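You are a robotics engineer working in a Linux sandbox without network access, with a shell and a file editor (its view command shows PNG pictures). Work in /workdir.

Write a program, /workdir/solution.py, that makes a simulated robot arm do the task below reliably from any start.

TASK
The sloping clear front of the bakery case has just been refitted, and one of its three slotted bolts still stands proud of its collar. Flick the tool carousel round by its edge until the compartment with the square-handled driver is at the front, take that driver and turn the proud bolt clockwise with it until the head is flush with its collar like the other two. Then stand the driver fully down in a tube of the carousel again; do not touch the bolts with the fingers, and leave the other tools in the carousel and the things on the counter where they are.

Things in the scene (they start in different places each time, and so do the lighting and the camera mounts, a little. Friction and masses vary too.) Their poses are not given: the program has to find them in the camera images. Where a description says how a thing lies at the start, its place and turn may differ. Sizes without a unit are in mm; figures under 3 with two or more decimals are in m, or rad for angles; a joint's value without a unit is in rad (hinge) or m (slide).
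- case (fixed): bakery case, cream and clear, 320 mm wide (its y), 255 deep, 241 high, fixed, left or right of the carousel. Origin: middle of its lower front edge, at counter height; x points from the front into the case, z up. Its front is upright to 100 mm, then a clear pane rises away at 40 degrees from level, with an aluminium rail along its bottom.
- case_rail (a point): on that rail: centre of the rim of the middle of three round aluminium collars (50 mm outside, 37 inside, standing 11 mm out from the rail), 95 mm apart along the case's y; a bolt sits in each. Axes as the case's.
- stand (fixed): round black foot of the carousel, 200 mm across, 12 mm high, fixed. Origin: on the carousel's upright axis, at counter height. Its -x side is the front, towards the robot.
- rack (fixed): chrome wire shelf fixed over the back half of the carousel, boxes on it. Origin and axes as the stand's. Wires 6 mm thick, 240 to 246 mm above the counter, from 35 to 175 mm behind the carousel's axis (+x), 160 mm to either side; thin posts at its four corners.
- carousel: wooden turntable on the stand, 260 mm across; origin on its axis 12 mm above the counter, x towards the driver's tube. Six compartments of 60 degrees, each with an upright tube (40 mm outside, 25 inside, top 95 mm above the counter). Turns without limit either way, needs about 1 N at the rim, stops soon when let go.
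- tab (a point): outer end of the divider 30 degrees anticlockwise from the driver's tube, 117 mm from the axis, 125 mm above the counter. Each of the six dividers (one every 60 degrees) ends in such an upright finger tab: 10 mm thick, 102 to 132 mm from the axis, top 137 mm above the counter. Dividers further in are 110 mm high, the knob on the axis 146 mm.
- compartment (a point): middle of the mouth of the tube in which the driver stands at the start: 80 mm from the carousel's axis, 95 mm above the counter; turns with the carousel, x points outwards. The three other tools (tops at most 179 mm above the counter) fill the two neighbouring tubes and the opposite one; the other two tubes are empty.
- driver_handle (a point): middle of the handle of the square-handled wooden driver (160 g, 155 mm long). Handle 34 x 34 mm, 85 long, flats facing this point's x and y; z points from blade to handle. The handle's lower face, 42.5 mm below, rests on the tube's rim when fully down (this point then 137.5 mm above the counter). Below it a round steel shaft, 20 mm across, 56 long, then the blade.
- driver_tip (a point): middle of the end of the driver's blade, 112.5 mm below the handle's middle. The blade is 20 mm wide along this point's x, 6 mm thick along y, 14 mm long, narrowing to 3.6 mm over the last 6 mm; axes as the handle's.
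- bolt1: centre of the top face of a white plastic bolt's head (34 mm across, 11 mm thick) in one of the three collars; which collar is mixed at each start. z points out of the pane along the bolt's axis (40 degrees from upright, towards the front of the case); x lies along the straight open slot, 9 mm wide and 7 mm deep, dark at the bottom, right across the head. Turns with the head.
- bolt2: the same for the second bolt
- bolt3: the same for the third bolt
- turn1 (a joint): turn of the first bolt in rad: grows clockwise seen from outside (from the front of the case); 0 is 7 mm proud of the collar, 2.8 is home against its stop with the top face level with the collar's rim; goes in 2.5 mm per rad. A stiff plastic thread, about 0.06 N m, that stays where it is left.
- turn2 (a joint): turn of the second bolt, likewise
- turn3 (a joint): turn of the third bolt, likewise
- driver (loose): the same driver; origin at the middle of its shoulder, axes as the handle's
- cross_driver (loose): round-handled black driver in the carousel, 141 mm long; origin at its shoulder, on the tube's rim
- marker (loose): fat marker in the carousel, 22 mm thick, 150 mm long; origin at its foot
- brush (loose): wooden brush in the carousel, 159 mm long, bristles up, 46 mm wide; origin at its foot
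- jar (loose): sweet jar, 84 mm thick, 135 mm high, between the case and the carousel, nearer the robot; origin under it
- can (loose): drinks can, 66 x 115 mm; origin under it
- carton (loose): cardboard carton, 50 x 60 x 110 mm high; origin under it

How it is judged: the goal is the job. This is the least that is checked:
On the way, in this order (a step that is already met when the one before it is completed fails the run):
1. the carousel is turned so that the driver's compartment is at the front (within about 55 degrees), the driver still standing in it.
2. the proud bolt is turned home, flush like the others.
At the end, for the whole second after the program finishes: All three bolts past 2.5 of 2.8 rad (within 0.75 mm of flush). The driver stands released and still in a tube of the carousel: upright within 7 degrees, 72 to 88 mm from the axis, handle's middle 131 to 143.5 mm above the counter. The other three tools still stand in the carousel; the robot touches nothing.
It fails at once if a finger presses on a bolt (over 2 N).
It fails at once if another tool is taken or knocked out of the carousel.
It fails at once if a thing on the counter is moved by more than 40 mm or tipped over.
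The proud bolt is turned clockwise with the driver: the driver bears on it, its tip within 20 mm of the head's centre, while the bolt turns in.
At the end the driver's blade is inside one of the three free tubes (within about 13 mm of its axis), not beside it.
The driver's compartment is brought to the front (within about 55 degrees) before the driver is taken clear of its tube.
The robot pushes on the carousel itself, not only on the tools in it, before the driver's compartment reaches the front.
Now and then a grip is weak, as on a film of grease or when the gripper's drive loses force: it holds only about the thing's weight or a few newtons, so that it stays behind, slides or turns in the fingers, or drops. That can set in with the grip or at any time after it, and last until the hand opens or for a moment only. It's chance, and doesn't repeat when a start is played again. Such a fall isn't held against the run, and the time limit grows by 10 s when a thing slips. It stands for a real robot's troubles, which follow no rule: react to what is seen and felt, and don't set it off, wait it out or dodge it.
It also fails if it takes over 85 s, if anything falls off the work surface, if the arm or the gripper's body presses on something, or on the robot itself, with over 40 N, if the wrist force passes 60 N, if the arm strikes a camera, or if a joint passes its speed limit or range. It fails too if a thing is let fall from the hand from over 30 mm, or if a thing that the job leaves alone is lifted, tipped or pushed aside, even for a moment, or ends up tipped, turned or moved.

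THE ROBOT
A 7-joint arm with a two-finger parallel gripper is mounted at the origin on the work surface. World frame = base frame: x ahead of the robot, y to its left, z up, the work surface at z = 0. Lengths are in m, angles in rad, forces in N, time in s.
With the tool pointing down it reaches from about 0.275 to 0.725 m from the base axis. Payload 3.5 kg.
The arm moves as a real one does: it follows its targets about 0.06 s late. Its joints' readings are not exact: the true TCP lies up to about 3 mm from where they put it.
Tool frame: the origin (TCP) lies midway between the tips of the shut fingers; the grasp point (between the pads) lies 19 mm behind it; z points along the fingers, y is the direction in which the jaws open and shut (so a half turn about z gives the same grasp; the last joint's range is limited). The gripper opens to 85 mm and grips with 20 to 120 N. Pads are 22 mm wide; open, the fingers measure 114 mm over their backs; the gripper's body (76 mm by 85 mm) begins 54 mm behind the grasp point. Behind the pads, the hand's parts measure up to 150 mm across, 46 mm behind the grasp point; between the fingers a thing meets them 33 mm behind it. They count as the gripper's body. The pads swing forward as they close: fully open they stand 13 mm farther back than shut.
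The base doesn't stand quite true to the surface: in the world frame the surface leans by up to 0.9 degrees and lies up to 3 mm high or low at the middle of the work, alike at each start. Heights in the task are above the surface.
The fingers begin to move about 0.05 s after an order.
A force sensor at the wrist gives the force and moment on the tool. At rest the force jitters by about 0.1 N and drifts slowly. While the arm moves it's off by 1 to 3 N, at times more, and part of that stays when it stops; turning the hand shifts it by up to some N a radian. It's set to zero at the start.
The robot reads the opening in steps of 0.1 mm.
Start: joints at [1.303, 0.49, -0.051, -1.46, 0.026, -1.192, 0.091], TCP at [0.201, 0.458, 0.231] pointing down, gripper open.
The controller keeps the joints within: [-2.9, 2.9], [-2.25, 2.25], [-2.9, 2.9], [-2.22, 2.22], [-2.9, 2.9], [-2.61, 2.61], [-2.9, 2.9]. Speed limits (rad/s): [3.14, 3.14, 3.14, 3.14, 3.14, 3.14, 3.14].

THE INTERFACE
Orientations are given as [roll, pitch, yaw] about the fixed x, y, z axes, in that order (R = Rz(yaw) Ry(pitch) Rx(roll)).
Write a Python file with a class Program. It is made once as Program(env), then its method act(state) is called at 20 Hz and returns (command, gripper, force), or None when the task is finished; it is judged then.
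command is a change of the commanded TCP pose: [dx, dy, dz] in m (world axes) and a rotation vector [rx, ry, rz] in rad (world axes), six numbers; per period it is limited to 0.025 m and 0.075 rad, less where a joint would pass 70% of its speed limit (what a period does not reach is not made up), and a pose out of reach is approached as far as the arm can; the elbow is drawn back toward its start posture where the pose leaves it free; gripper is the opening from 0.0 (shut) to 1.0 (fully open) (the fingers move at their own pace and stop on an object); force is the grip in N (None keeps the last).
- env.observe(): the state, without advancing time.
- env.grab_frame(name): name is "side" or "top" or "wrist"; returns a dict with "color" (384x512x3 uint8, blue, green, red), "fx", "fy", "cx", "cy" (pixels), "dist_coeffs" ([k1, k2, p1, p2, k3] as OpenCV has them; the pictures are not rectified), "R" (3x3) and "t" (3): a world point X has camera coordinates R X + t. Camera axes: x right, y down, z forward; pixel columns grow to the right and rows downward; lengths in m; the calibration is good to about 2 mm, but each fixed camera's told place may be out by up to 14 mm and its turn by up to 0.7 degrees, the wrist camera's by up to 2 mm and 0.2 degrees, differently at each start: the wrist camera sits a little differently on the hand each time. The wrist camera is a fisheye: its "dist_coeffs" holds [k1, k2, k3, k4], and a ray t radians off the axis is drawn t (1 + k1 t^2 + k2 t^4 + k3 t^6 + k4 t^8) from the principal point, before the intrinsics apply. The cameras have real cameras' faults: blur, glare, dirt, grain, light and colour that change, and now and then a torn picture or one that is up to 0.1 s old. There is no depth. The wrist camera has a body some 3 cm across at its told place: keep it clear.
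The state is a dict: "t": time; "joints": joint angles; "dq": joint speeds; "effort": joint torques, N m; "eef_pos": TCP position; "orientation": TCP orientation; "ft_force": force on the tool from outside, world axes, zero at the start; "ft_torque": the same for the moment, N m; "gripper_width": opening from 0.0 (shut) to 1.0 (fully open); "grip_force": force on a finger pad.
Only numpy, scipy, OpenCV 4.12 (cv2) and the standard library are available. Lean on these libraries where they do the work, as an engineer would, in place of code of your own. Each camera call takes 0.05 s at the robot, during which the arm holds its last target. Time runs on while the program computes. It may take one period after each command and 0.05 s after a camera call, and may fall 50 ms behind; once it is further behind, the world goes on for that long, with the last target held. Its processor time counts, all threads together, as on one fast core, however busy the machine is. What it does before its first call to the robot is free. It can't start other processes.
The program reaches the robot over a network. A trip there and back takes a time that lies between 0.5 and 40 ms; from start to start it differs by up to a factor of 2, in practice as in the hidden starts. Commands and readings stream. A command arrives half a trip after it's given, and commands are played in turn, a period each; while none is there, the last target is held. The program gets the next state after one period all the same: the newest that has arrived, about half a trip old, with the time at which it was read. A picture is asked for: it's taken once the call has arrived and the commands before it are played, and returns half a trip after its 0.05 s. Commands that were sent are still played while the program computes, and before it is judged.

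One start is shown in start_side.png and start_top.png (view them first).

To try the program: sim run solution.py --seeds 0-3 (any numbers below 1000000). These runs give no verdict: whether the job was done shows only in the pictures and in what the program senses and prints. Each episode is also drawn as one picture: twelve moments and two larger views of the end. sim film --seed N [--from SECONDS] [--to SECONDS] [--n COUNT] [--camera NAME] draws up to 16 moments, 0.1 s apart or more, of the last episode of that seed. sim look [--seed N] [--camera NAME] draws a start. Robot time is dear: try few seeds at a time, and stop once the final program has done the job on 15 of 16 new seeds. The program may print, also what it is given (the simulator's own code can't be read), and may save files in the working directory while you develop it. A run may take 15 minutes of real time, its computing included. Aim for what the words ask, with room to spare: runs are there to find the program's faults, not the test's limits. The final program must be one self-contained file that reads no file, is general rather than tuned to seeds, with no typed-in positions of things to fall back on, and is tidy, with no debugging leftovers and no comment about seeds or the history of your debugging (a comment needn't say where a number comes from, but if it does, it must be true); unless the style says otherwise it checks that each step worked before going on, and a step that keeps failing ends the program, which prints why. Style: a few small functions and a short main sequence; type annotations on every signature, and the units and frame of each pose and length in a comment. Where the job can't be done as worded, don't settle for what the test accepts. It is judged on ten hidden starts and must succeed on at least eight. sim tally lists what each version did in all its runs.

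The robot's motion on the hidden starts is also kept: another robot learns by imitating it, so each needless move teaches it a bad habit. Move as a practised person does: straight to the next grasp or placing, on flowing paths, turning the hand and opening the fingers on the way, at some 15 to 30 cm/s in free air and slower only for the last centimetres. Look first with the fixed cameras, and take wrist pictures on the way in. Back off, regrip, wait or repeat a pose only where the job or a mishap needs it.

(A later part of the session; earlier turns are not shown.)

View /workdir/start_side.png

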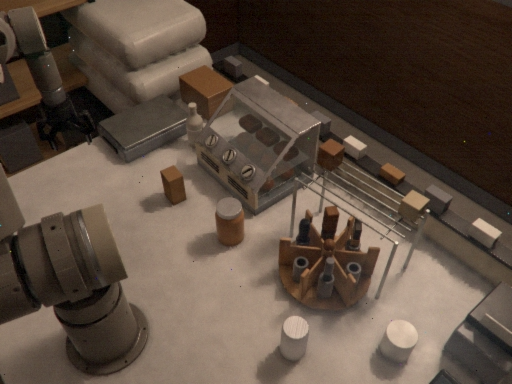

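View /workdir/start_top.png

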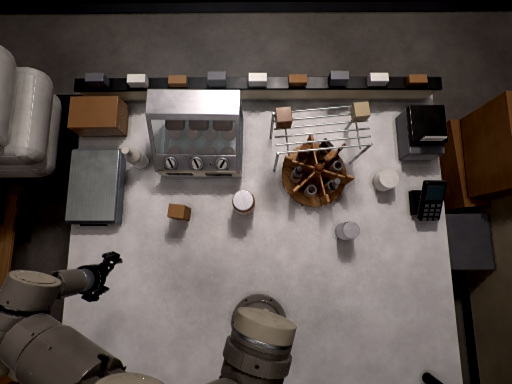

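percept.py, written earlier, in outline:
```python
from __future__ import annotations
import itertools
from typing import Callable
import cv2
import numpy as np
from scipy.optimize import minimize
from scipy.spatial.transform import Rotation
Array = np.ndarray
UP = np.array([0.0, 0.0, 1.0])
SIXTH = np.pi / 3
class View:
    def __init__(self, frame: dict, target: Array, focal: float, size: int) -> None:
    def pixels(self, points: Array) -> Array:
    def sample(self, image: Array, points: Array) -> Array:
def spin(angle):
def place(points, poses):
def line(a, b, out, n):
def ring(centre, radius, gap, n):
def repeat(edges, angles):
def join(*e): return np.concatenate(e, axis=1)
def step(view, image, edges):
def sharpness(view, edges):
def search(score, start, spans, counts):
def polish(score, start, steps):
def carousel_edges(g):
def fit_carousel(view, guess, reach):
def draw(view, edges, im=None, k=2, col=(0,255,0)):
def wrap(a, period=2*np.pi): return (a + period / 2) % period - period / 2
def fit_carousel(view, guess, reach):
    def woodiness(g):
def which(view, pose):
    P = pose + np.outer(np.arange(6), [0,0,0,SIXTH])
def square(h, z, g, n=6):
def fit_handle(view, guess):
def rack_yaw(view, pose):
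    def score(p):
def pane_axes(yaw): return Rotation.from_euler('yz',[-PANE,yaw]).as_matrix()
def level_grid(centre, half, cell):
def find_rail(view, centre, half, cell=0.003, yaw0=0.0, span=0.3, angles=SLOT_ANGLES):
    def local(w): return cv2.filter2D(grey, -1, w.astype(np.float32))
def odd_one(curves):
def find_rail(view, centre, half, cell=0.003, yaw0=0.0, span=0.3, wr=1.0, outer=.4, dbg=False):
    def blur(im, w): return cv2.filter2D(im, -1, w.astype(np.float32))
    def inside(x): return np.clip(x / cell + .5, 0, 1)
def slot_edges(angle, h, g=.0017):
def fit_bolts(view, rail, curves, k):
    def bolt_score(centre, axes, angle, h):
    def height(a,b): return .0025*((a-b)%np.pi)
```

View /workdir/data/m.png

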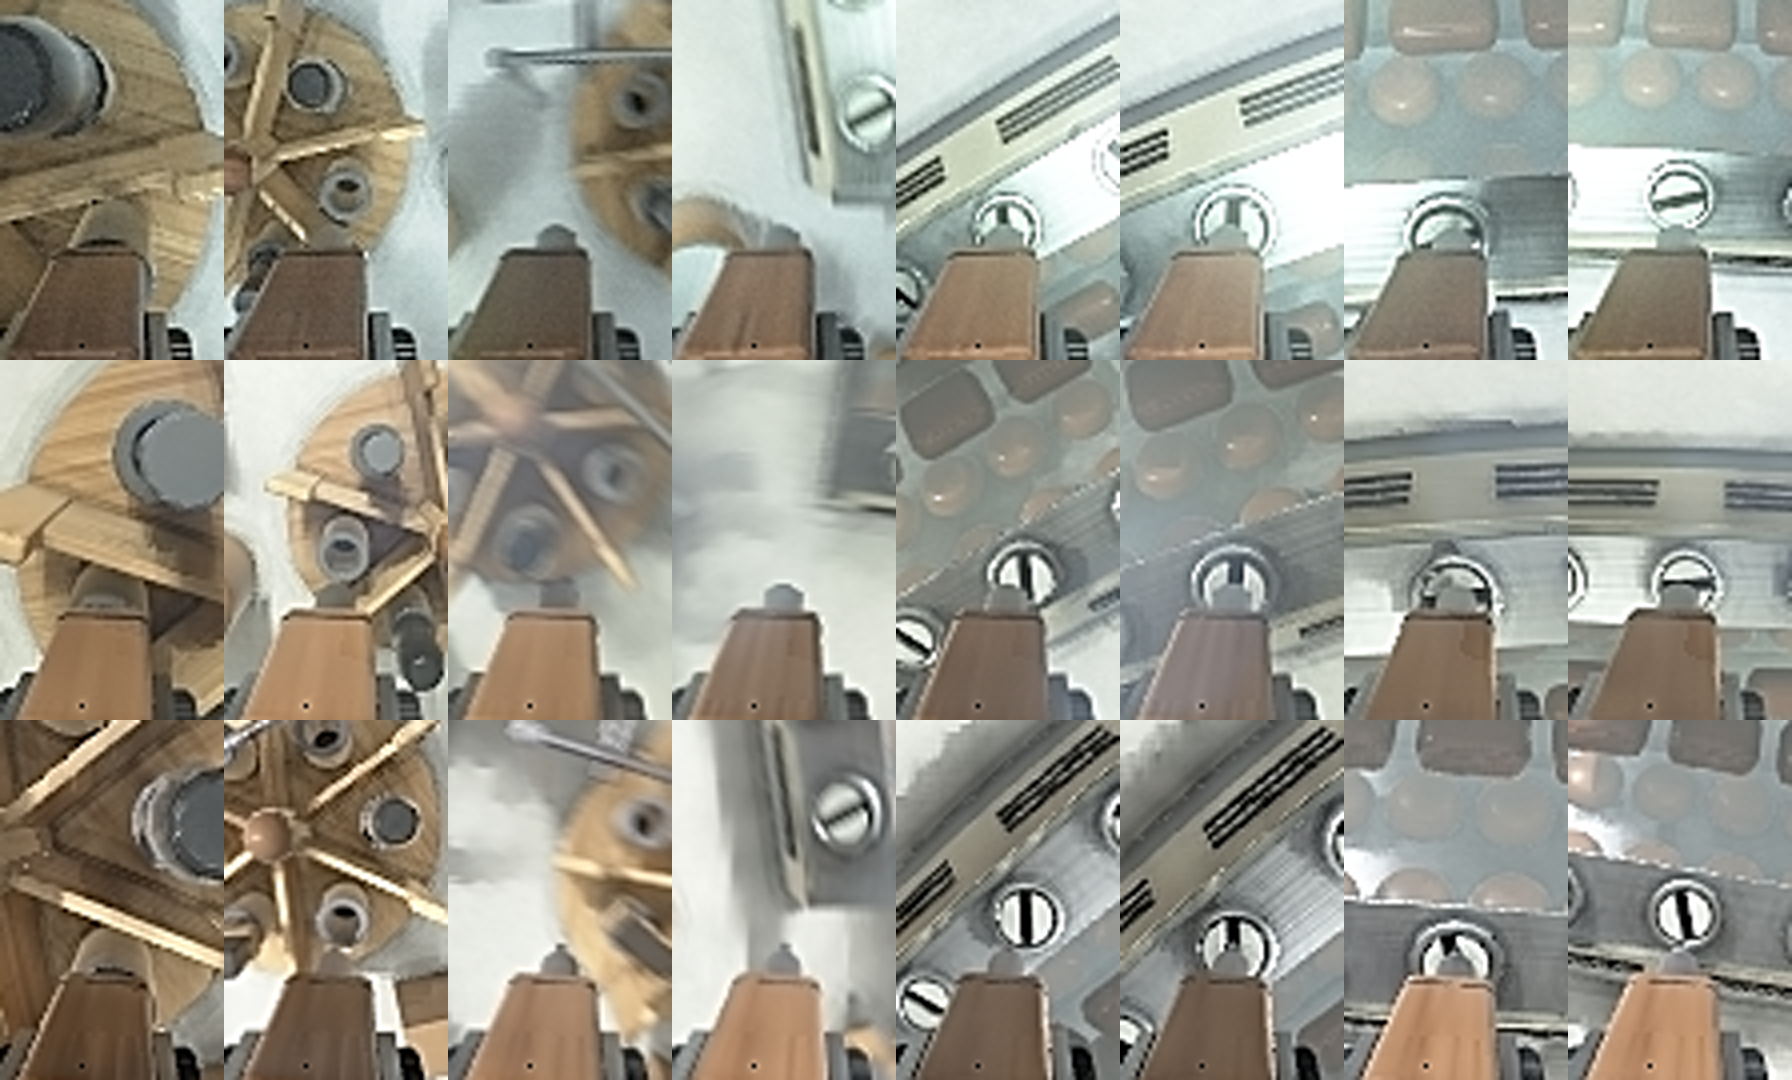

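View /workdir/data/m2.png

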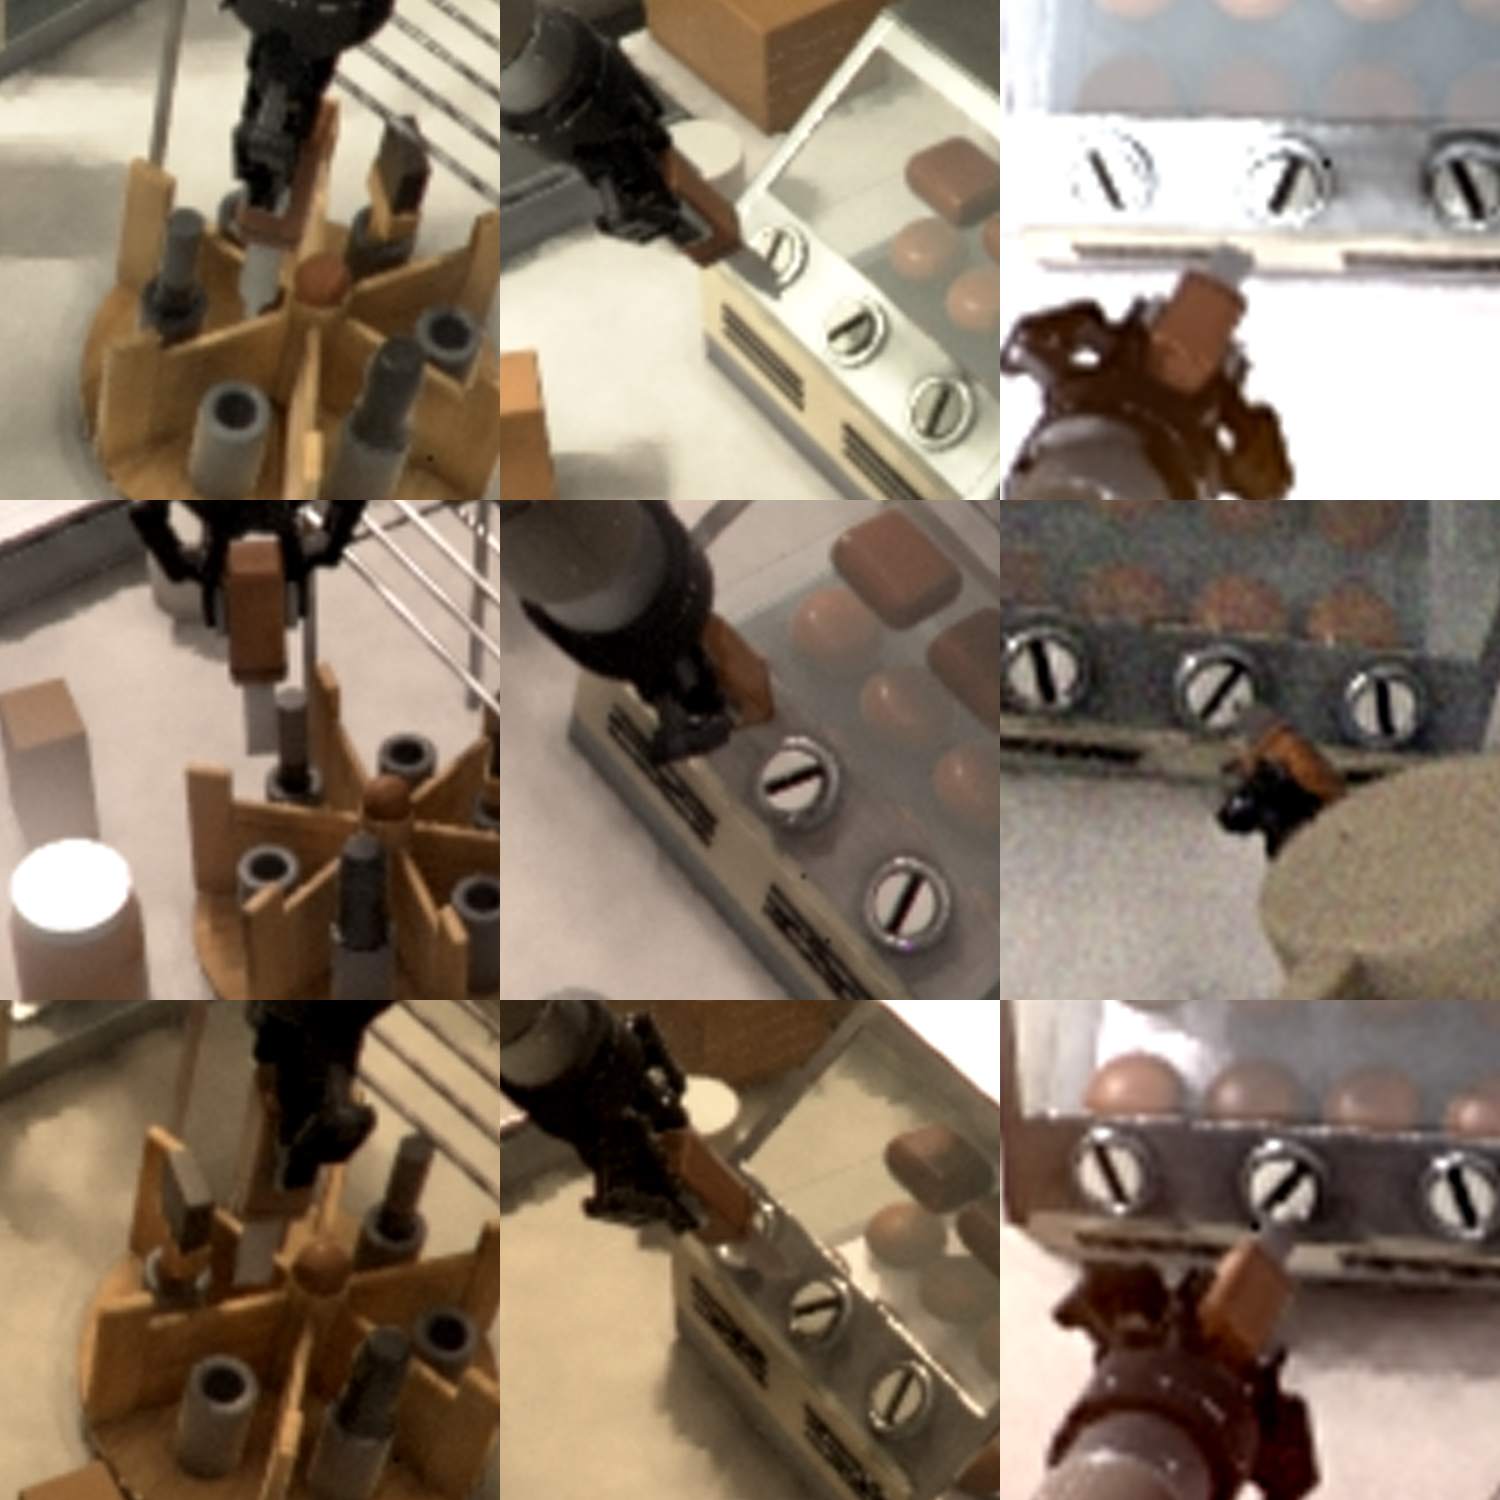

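```bash
cd /workdir; cat >> percept.py <<'E'

def held_points(points, holds):
    """points in the driver frame (origin tip; axes as the tool's) ; holds (m,4): x,y,z of grip, pitch"""
    R = Rotation.from_rotvec(np.outer(holds[:, 3], [0, 1, 0])).as_matrix()
    moved = points.reshape(-1, 3) @ R.transpose(0, 2, 1) + holds[:, None, :3]
    return moved.reshape((len(holds),) + points.shape)
def face_edges(g, xs=.0145, xe=.016):
    # origin: handle point 28 mm under its top
    return join(*(line([xs, s*.017, -.024], [xs, s*.017, .053], [0, s*g, 0], 16) for s in (-1,1)),
        line([xe,-.012,.056],[xe,.012,.056],[g,0,0],10), line([xe,-.012,-.027],[xe,.012,-.027],[-g,0,0],10))
def fit_hold(view):
    wide, fine = face_edges(.003), face_edges(.001)
    red = view.tone[...,2]-view.tone[...,1]
    p, s0 = search(lambda p: np.tanh(step(view, red, held_points(wide, p))/.15).mean(-1), np.array([0,0,-.008,0]), (.004,.002,.018,.45), (3,3,10,19))
    p2, s = polish(lambda p: sharpness(view, held_points(fine, p)), p, (.001,.001,.002,.03))
    return p,p2,s0,s
E
cat > t12.py <<'E'
from percept import *
import pickle,time
np.set_printoptions(precision=4,suppress=True,linewidth=200)
ims=[]
for id in('515_-245','515_100','550_-270'):
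    log,fr=pickle.load(open(f'data/e_{id}.pkl','rb')); F={f['tag']:f for f in fr}; row=[]
    f=F['c1']; st=f['st']; R=Rotation.from_euler('xyz',st['orientation']).as_matrix(); he=dict(R=f['R']@R,t=f['t']+f['R']@st['eef_pos'])
    for tag in('g','l','t1','t2','b','b2','b4','b5'):
        t=time.time(); v=View(F[tag]|he,np.array([.01,0,.0]),300,200); r=fit_hold(v); print(tag,*r,time.time()-t)
        if tag in('l','t1','b'): row.append(draw(v,held_points(face_edges(.001),r[1][None])[0],k=3))
    ims.append(np.hstack(row))
cv2.imwrite('data/m.png',np.vstack(ims))
E
OMP_NUM_THREADS=1 python3 t12.py
```

View /workdir/data/m.png

```text
g [-0.004 -0.002 -0.01   0.05 ] [-0.0021 -0.0032 -0.0074  0.0075] 0.40993494 0.6380976438522339 0.017755985260009766
l [ 0.004 -0.002 -0.026  0.   ] [ 0.0044 -0.0029 -0.0244 -0.0439] 0.57623047 0.7860642075538635 0.010092973709106445
t1 [ 0.    -0.002 -0.022  0.   ] [ 0.0005 -0.0026 -0.0245  0.0372] 0.50828946 0.7023569345474243 0.00937342643737793
t2 [-0.004 -0.002 -0.022  0.15 ] [-0.0008 -0.0026 -0.0273  0.0329] 0.646185 0.7591501474380493 0.010301589965820312
b [ 0.004 -0.002 -0.026  0.   ] [ 0.0055 -0.0027 -0.0303 -0.0294] 0.6308504 0.5673974752426147 0.013196229934692383
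b2 [ 0.    -0.002 -0.026  0.1  ] [ 0.0002 -0.0023 -0.0259  0.0456] 0.62767947 0.5414010286331177 0.009588479995727539
b4 [ 0.    -0.002 -0.026  0.   ] [ 0.0004 -0.0025 -0.0262  0.0007] 0.46343344 0.5840203762054443 0.00788569450378418
b5 [ 0.    -0.002 -0.026  0.   ] [ 0.0002 -0.0026 -0.0258  0.0034] 0.42720503 0.6428980231285095 0.008822917938232422
g [ 0.     0.    -0.018  0.   ] [-0.0006  0.     -0.0183 -0.019 ] 0.5464475 0.6980372071266174 0.012311220169067383
l [ 0.     0.    -0.018  0.   ] [ 0.0003  0.0003 -0.018   0.0001] 0.64266425 0.6423000693321228 0.008404254913330078
t1 [ 0.     0.    -0.018  0.   ] [-0.0003  0.0003 -0.0185 -0.0261] 0.6465625 0.6866110563278198 0.007924318313598633
t2 [-0.004  0.    -0.026  0.1  ] [-0.0056  0.0005 -0.0232  0.1349] 0.63549733 0.5840407013893127 0.0087127685546875
b [-0.004  0.    -0.022  0.1  ] [-0.0053  0.0008 -0.0212  0.083 ] 0.61825305 0.5294129252433777 0.008698701858520508
b2 [-0.004  0.    -0.022  0.1  ] [-0.0057  0.0007 -0.0201  0.0834] 0.53239673 0.5367300510406494 0.009433507919311523
b4 [ 0.     0.    -0.022  0.   ] [-0.0005  0.0011 -0.0199 -0.0219] 0.64054817 0.6842128038406372 0.008808374404907227
b5 [ 0.     0.    -0.022  0.   ] [ 0.001  -0.0007 -0.0216 -0.0067] 0.6160359 0.5518423318862915 0.008615493774414062
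g [-0.004  0.002 -0.014  0.   ] [-0.0042  0.0003 -0.0105  0.0111] 0.4531421 0.7405802011489868 0.008215188980102539
l [-0.004  0.    -0.026  0.1  ] [-0.0047  0.0003 -0.0265  0.0976] 0.61692166 0.6700067520141602 0.0081634521484375
t1 [-0.004  0.    -0.026  0.1  ] [-0.0058 -0.0003 -0.0246  0.0917] 0.6102053 0.5746846795082092 0.008897066116333008
t2 [ 0.     0.    -0.018 -0.05 ] [-0.0011  0.0001 -0.0227 -0.0183] 0.6742776 0.6310450434684753 0.00809621810913086
b [-0.004  0.    -0.026  0.05 ] [-0.0037  0.0007 -0.0285  0.0993] 0.63831073 0.6173604726791382 0.00887608528137207
b2 [-0.004  0.    -0.026  0.05 ] [-0.003   0.0006 -0.0282  0.0688] 0.64812857 0.5920287370681763 0.00742650032043457
b4 [ 0.     0.    -0.018 -0.05 ] [-0.0008  0.0001 -0.0224  0.0004] 0.69790053 0.7257903218269348 0.00897216796875
b5 [ 0.     0.    -0.018 -0.05 ] [-0.0004 -0.0003 -0.0188 -0.0196] 0.6955172 0.6150295734405518 0.006867170333862305
```

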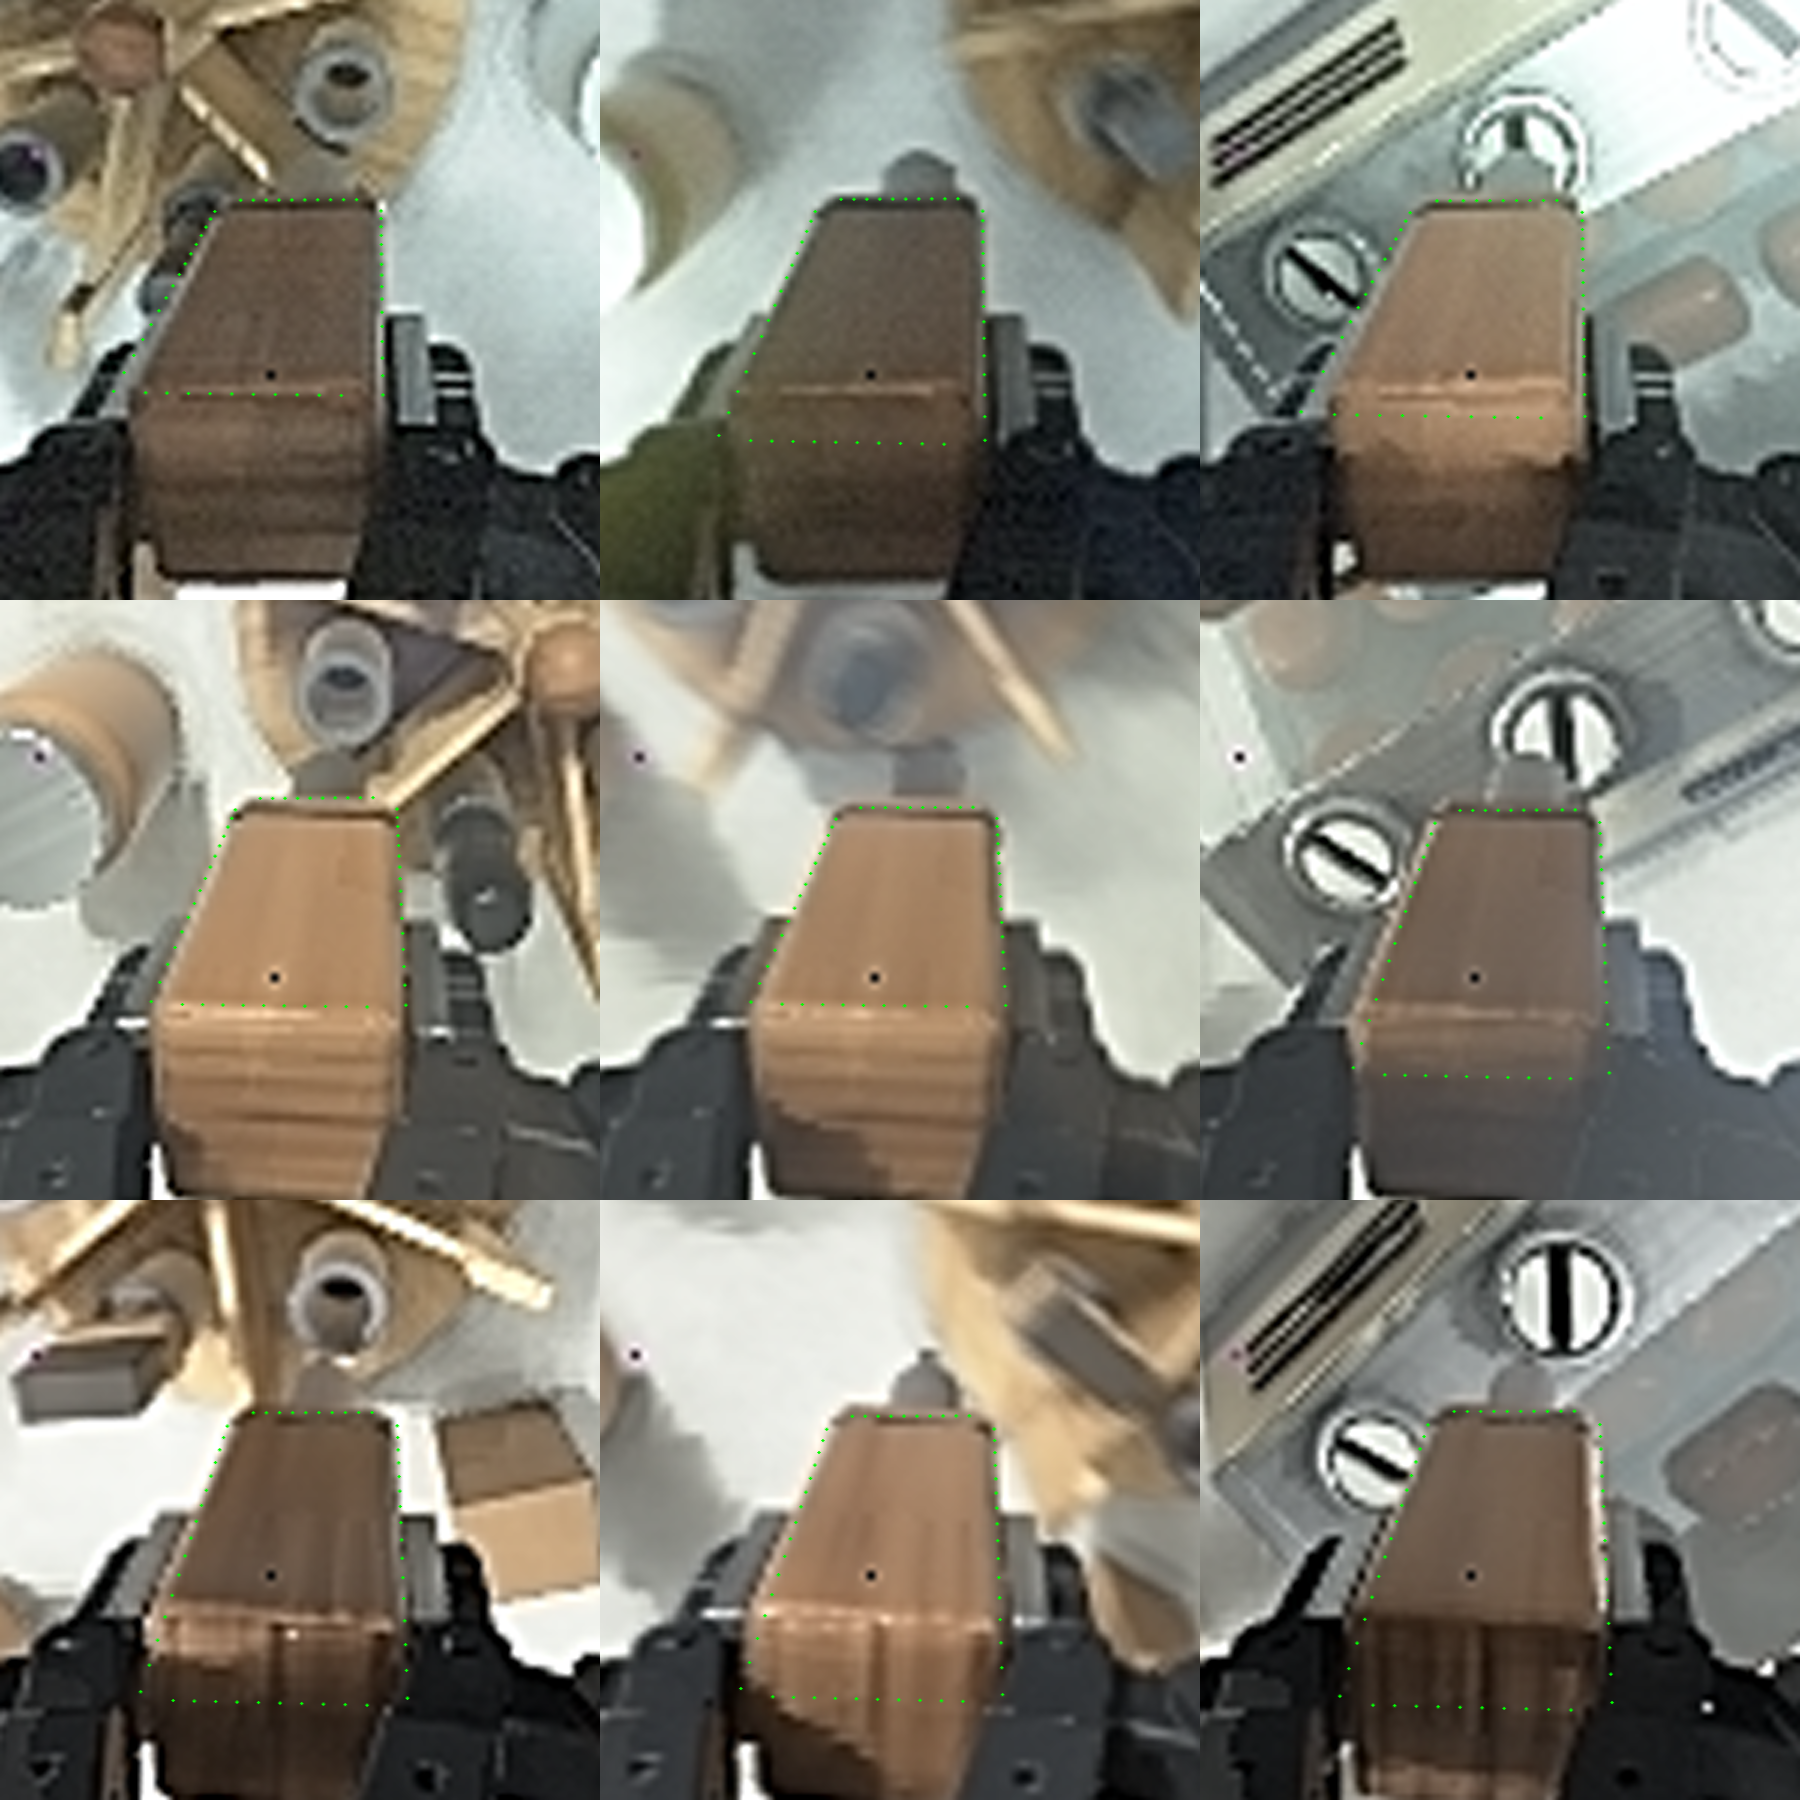

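```bash
cd /workdir; cat >> percept.py <<'E'

def face_edges(g, c=.0025):
    h=.017; a=h-c
    return join(*(line([a, s*h, -.02], [a, s*h, .052], [0, s*g, 0], 12) for s in (-1,1)),
        *(line([-a, s*h, -.028+c], [a, s*h, -.028+c], [0, s*g, 0], 7) for s in (-1,1)),
        line([h,-.012,.057-c],[h,.012,.057-c],[1.4*g,0,0],14), line([-h+c/3,-.012,-.028+c/3],[-h+c/3,.012,-.028+c/3],[-g,0,0],10))
def fit_hold(view, mode=0):
    wide, fine = face_edges(.003), face_edges(.001)
    red = view.tone[...,2]-view.tone[...,1]
    def redness(e): return lambda p: np.tanh(step(view, red, held_points(e, p))/.2).mean(-1)
    p, s0 = search(redness(wide), np.array([0,0,-.008,0]), (.004,.002,.018,.45), (3,3,10,19))
    p, s1 = polish(redness(face_edges(.0015)), p, (.001,.001,.002,.03))
    p2, s = polish(lambda p: sharpness(view, held_points(fine, p)), p, (.001,.001,.002,.03))
    return p,p2,s1,s
def grain(view, pts):
    g = view.sample(view.grey, pts)
    a = [np.abs(np.diff(np.median(g,k),2)).mean() for k in (0,1)]
    return np.log(a[0]/a[1])
E
cat > t12.py <<'E'
from percept import *
import pickle,time
np.set_printoptions(precision=4,suppress=True,linewidth=200)
ims=[]
for id in('515_-245','515_100','550_-270'):
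    log,fr=pickle.load(open(f'data/e_{id}.pkl','rb')); F={f['tag']:f for f in fr}; row=[]
    f=F['c1']; st=f['st']; R=Rotation.from_euler('xyz',st['orientation']).as_matrix(); he=dict(R=f['R']@R,t=f['t']+f['R']@st['eef_pos'])
    for tag in('g','l','t1','t2','b','b2','b4','b5'):
        t=time.time(); v=View(F[tag]|he,np.array([.0,0,-.02]),300,240); r=fit_hold(v)
        gr=grain(v,held_points(level_grid(np.array([0,0,-.028]),(.012,.012),.0015),r[0][None])[0])
        print(tag,*r,[held_points(np.array([[0,0,.127]]),x[None])[0,0] for x in r[:2]],round(gr,2))
        if tag in('l','t1','b'): row.append(draw(v,held_points(face_edges(.001),r[0][None])[0],k=2))
    ims.append(np.hstack(row))
cv2.imwrite('data/m.png',np.vstack(ims))
E
OMP_NUM_THREADS=1 python3 t12.py
```

View /workdir/data/m.png

```text
g [-0.0038 -0.0042 -0.0103  0.0142] [-0.0019 -0.0047 -0.0121  0.0165] 0.35999590158462524 0.7670727968215942 [array([-0.002 , -0.0042,  0.1167]), array([ 0.0002, -0.0047,  0.1149])] -1.17
l [-0.0009 -0.0032 -0.014  -0.0064] [-0.0004 -0.0028 -0.0146 -0.0226] 0.4191027283668518 0.7933411598205566 [array([-0.0017, -0.0032,  0.113 ]), array([-0.0033, -0.0028,  0.1124])] -0.79
t1 [-0.0017 -0.003  -0.0132 -0.0385] [ 0.0001 -0.0027 -0.0162 -0.0118] 0.3523322343826294 0.7906383275985718 [array([-0.0066, -0.003 ,  0.1137]), array([-0.0014, -0.0027,  0.1108])] -0.77
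t2 [ 0.0037 -0.003  -0.0198 -0.0674] [ 0.0044 -0.0028 -0.0206 -0.0771] 0.45207512378692627 0.7364944815635681 [array([-0.0049, -0.003 ,  0.1069]), array([-0.0054, -0.0028,  0.106 ])] -0.48
b [ 0.0042 -0.0028 -0.0191 -0.0807] [ 0.0047 -0.003  -0.0209 -0.0809] 0.5061442255973816 0.7073149681091309 [array([-0.0061, -0.0028,  0.1075]), array([-0.0055, -0.003 ,  0.1057])] -0.27
b2 [ 0.0042 -0.003  -0.0196 -0.0786] [ 0.005  -0.0023 -0.0215 -0.0829] 0.41726043820381165 0.602607786655426 [array([-0.0058, -0.003 ,  0.107 ]), array([-0.0055, -0.0023,  0.1051])] -0.1
b4 [-0.0009 -0.0029 -0.0136 -0.0713] [ 0.0009 -0.0029 -0.0175 -0.0776] 0.3025539815425873 0.6091049909591675 [array([-0.01  , -0.0029,  0.1131]), array([-0.0089, -0.0029,  0.1092])] -0.73
b5 [-0.0006 -0.0029 -0.015  -0.0744] [-0.0001 -0.0028 -0.0174 -0.06  ] 0.28082576394081116 0.6671205163002014 [array([-0.01  , -0.0029,  0.1116]), array([-0.0078, -0.0028,  0.1094])] -0.27
g [-0.0002  0.0001 -0.0195 -0.0215] [-0.0009 -0.0001 -0.0187 -0.0183] 0.4263862073421478 0.7422926425933838 [array([-0.0029,  0.0001,  0.1075]), array([-0.0032, -0.0001,  0.1083])] -1.55
l [ 0.0003  0.0003 -0.0199 -0.029 ] [-0.0007 -0.     -0.0189 -0.0213] 0.5199134945869446 0.7401314973831177 [array([-0.0034,  0.0003,  0.1071]), array([-0.0034, -0.    ,  0.108 ])] -1.74
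t1 [ 0.0023  0.0002 -0.0218 -0.0555] [-0.0006  0.0001 -0.0189 -0.0298] 0.4814471900463104 0.7576953172683716 [array([-0.0047,  0.0002,  0.105 ]), array([-0.0044,  0.0001,  0.1081])] -1.73
t2 [-0.0009 -0.0002 -0.0177 -0.0305] [-0.      0.0005 -0.0193 -0.0233] 0.37799322605133057 0.6718534231185913 [array([-0.0048, -0.0002,  0.1092]), array([-0.003 ,  0.0005,  0.1076])] -0.7
b [ 0.0002 -0.0008 -0.0194 -0.0281] [ 0.0002  0.0001 -0.0203 -0.0214] 0.3168312609195709 0.6554046273231506 [array([-0.0033, -0.0008,  0.1075]), array([-0.0025,  0.0001,  0.1067])] -0.92
b2 [ 0.0046 -0.0005 -0.0034 -0.2343] [ 0.0044  0.0004 -0.0007 -0.2453] 0.23106491565704346 0.5106768012046814 [array([-0.0248, -0.0005,  0.1201]), array([-0.0264,  0.0004,  0.1225])] -1.09
b4 [-0.0011  0.0003 -0.0174 -0.0283] [-0.0019 -0.0005 -0.0165 -0.022 ] 0.42755982279777527 0.6672330498695374 [array([-0.0047,  0.0003,  0.1096]), array([-0.0046, -0.0005,  0.1104])] -0.77
b5 [-0.001   0.     -0.0176 -0.0201] [-0.0017 -0.0006 -0.0164  0.0053] 0.3959735631942749 0.5845028758049011 [array([-0.0035,  0.    ,  0.1094]), array([-0.001 , -0.0006,  0.1106])] -0.92
g [-0.0008  0.0004 -0.019  -0.0527] [-0.0033  0.0003 -0.0164 -0.0268] 0.3189396262168884 0.6734576225280762 [array([-0.0074,  0.0004,  0.1078]), array([-0.0067,  0.0003,  0.1106])] 0.63
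l [-0.0014 -0.0005 -0.0181 -0.0349] [-0.0006  0.     -0.0219 -0.0224] 0.4541289806365967 0.7627590298652649 [array([-0.0058, -0.0005,  0.1088]), array([-0.0035,  0.    ,  0.1051])] 0.47
t1 [-0.0002 -0.0003 -0.0195 -0.0521] [-0.0022 -0.0005 -0.0183 -0.0222] 0.49620646238327026 0.727754533290863 [array([-0.0068, -0.0003,  0.1073]), array([-0.0051, -0.0005,  0.1087])] 0.8
t2 [ 0.0005 -0.0004 -0.0209 -0.0617] [ 0.0016  0.     -0.022  -0.079 ] 0.5029540061950684 0.6706016063690186 [array([-0.0073, -0.0004,  0.1059]), array([-0.0084,  0.    ,  0.1046])] 0.76
b [-0.0008 -0.0015 -0.0188 -0.0417] [-0.0016 -0.0018 -0.0199 -0.0151] 0.4504662752151489 0.7769840955734253 [array([-0.0061, -0.0015,  0.1081]), array([-0.0035, -0.0018,  0.107 ])] 1.28
b2 [-0.0016 -0.0015 -0.0183 -0.04  ] [-0.0014 -0.001  -0.0206 -0.0296] 0.45784974098205566 0.7175711393356323 [array([-0.0066, -0.0015,  0.1086]), array([-0.0051, -0.001 ,  0.1063])] 0.86
b4 [-0.0016  0.0004 -0.0188 -0.063 ] [-0.0005 -0.0002 -0.0203 -0.0464] 0.4741068482398987 0.7211320996284485 [array([-0.0096,  0.0004,  0.1079]), array([-0.0064, -0.0002,  0.1066])] 1.01
b5 [-0.0005  0.0006 -0.0194 -0.053 ] [-0.0013 -0.0006 -0.0194 -0.0401] 0.48772484064102173 0.7107995748519897 [array([-0.0072,  0.0006,  0.1074]), array([-0.0064, -0.0006,  0.1075])] 1.36
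```

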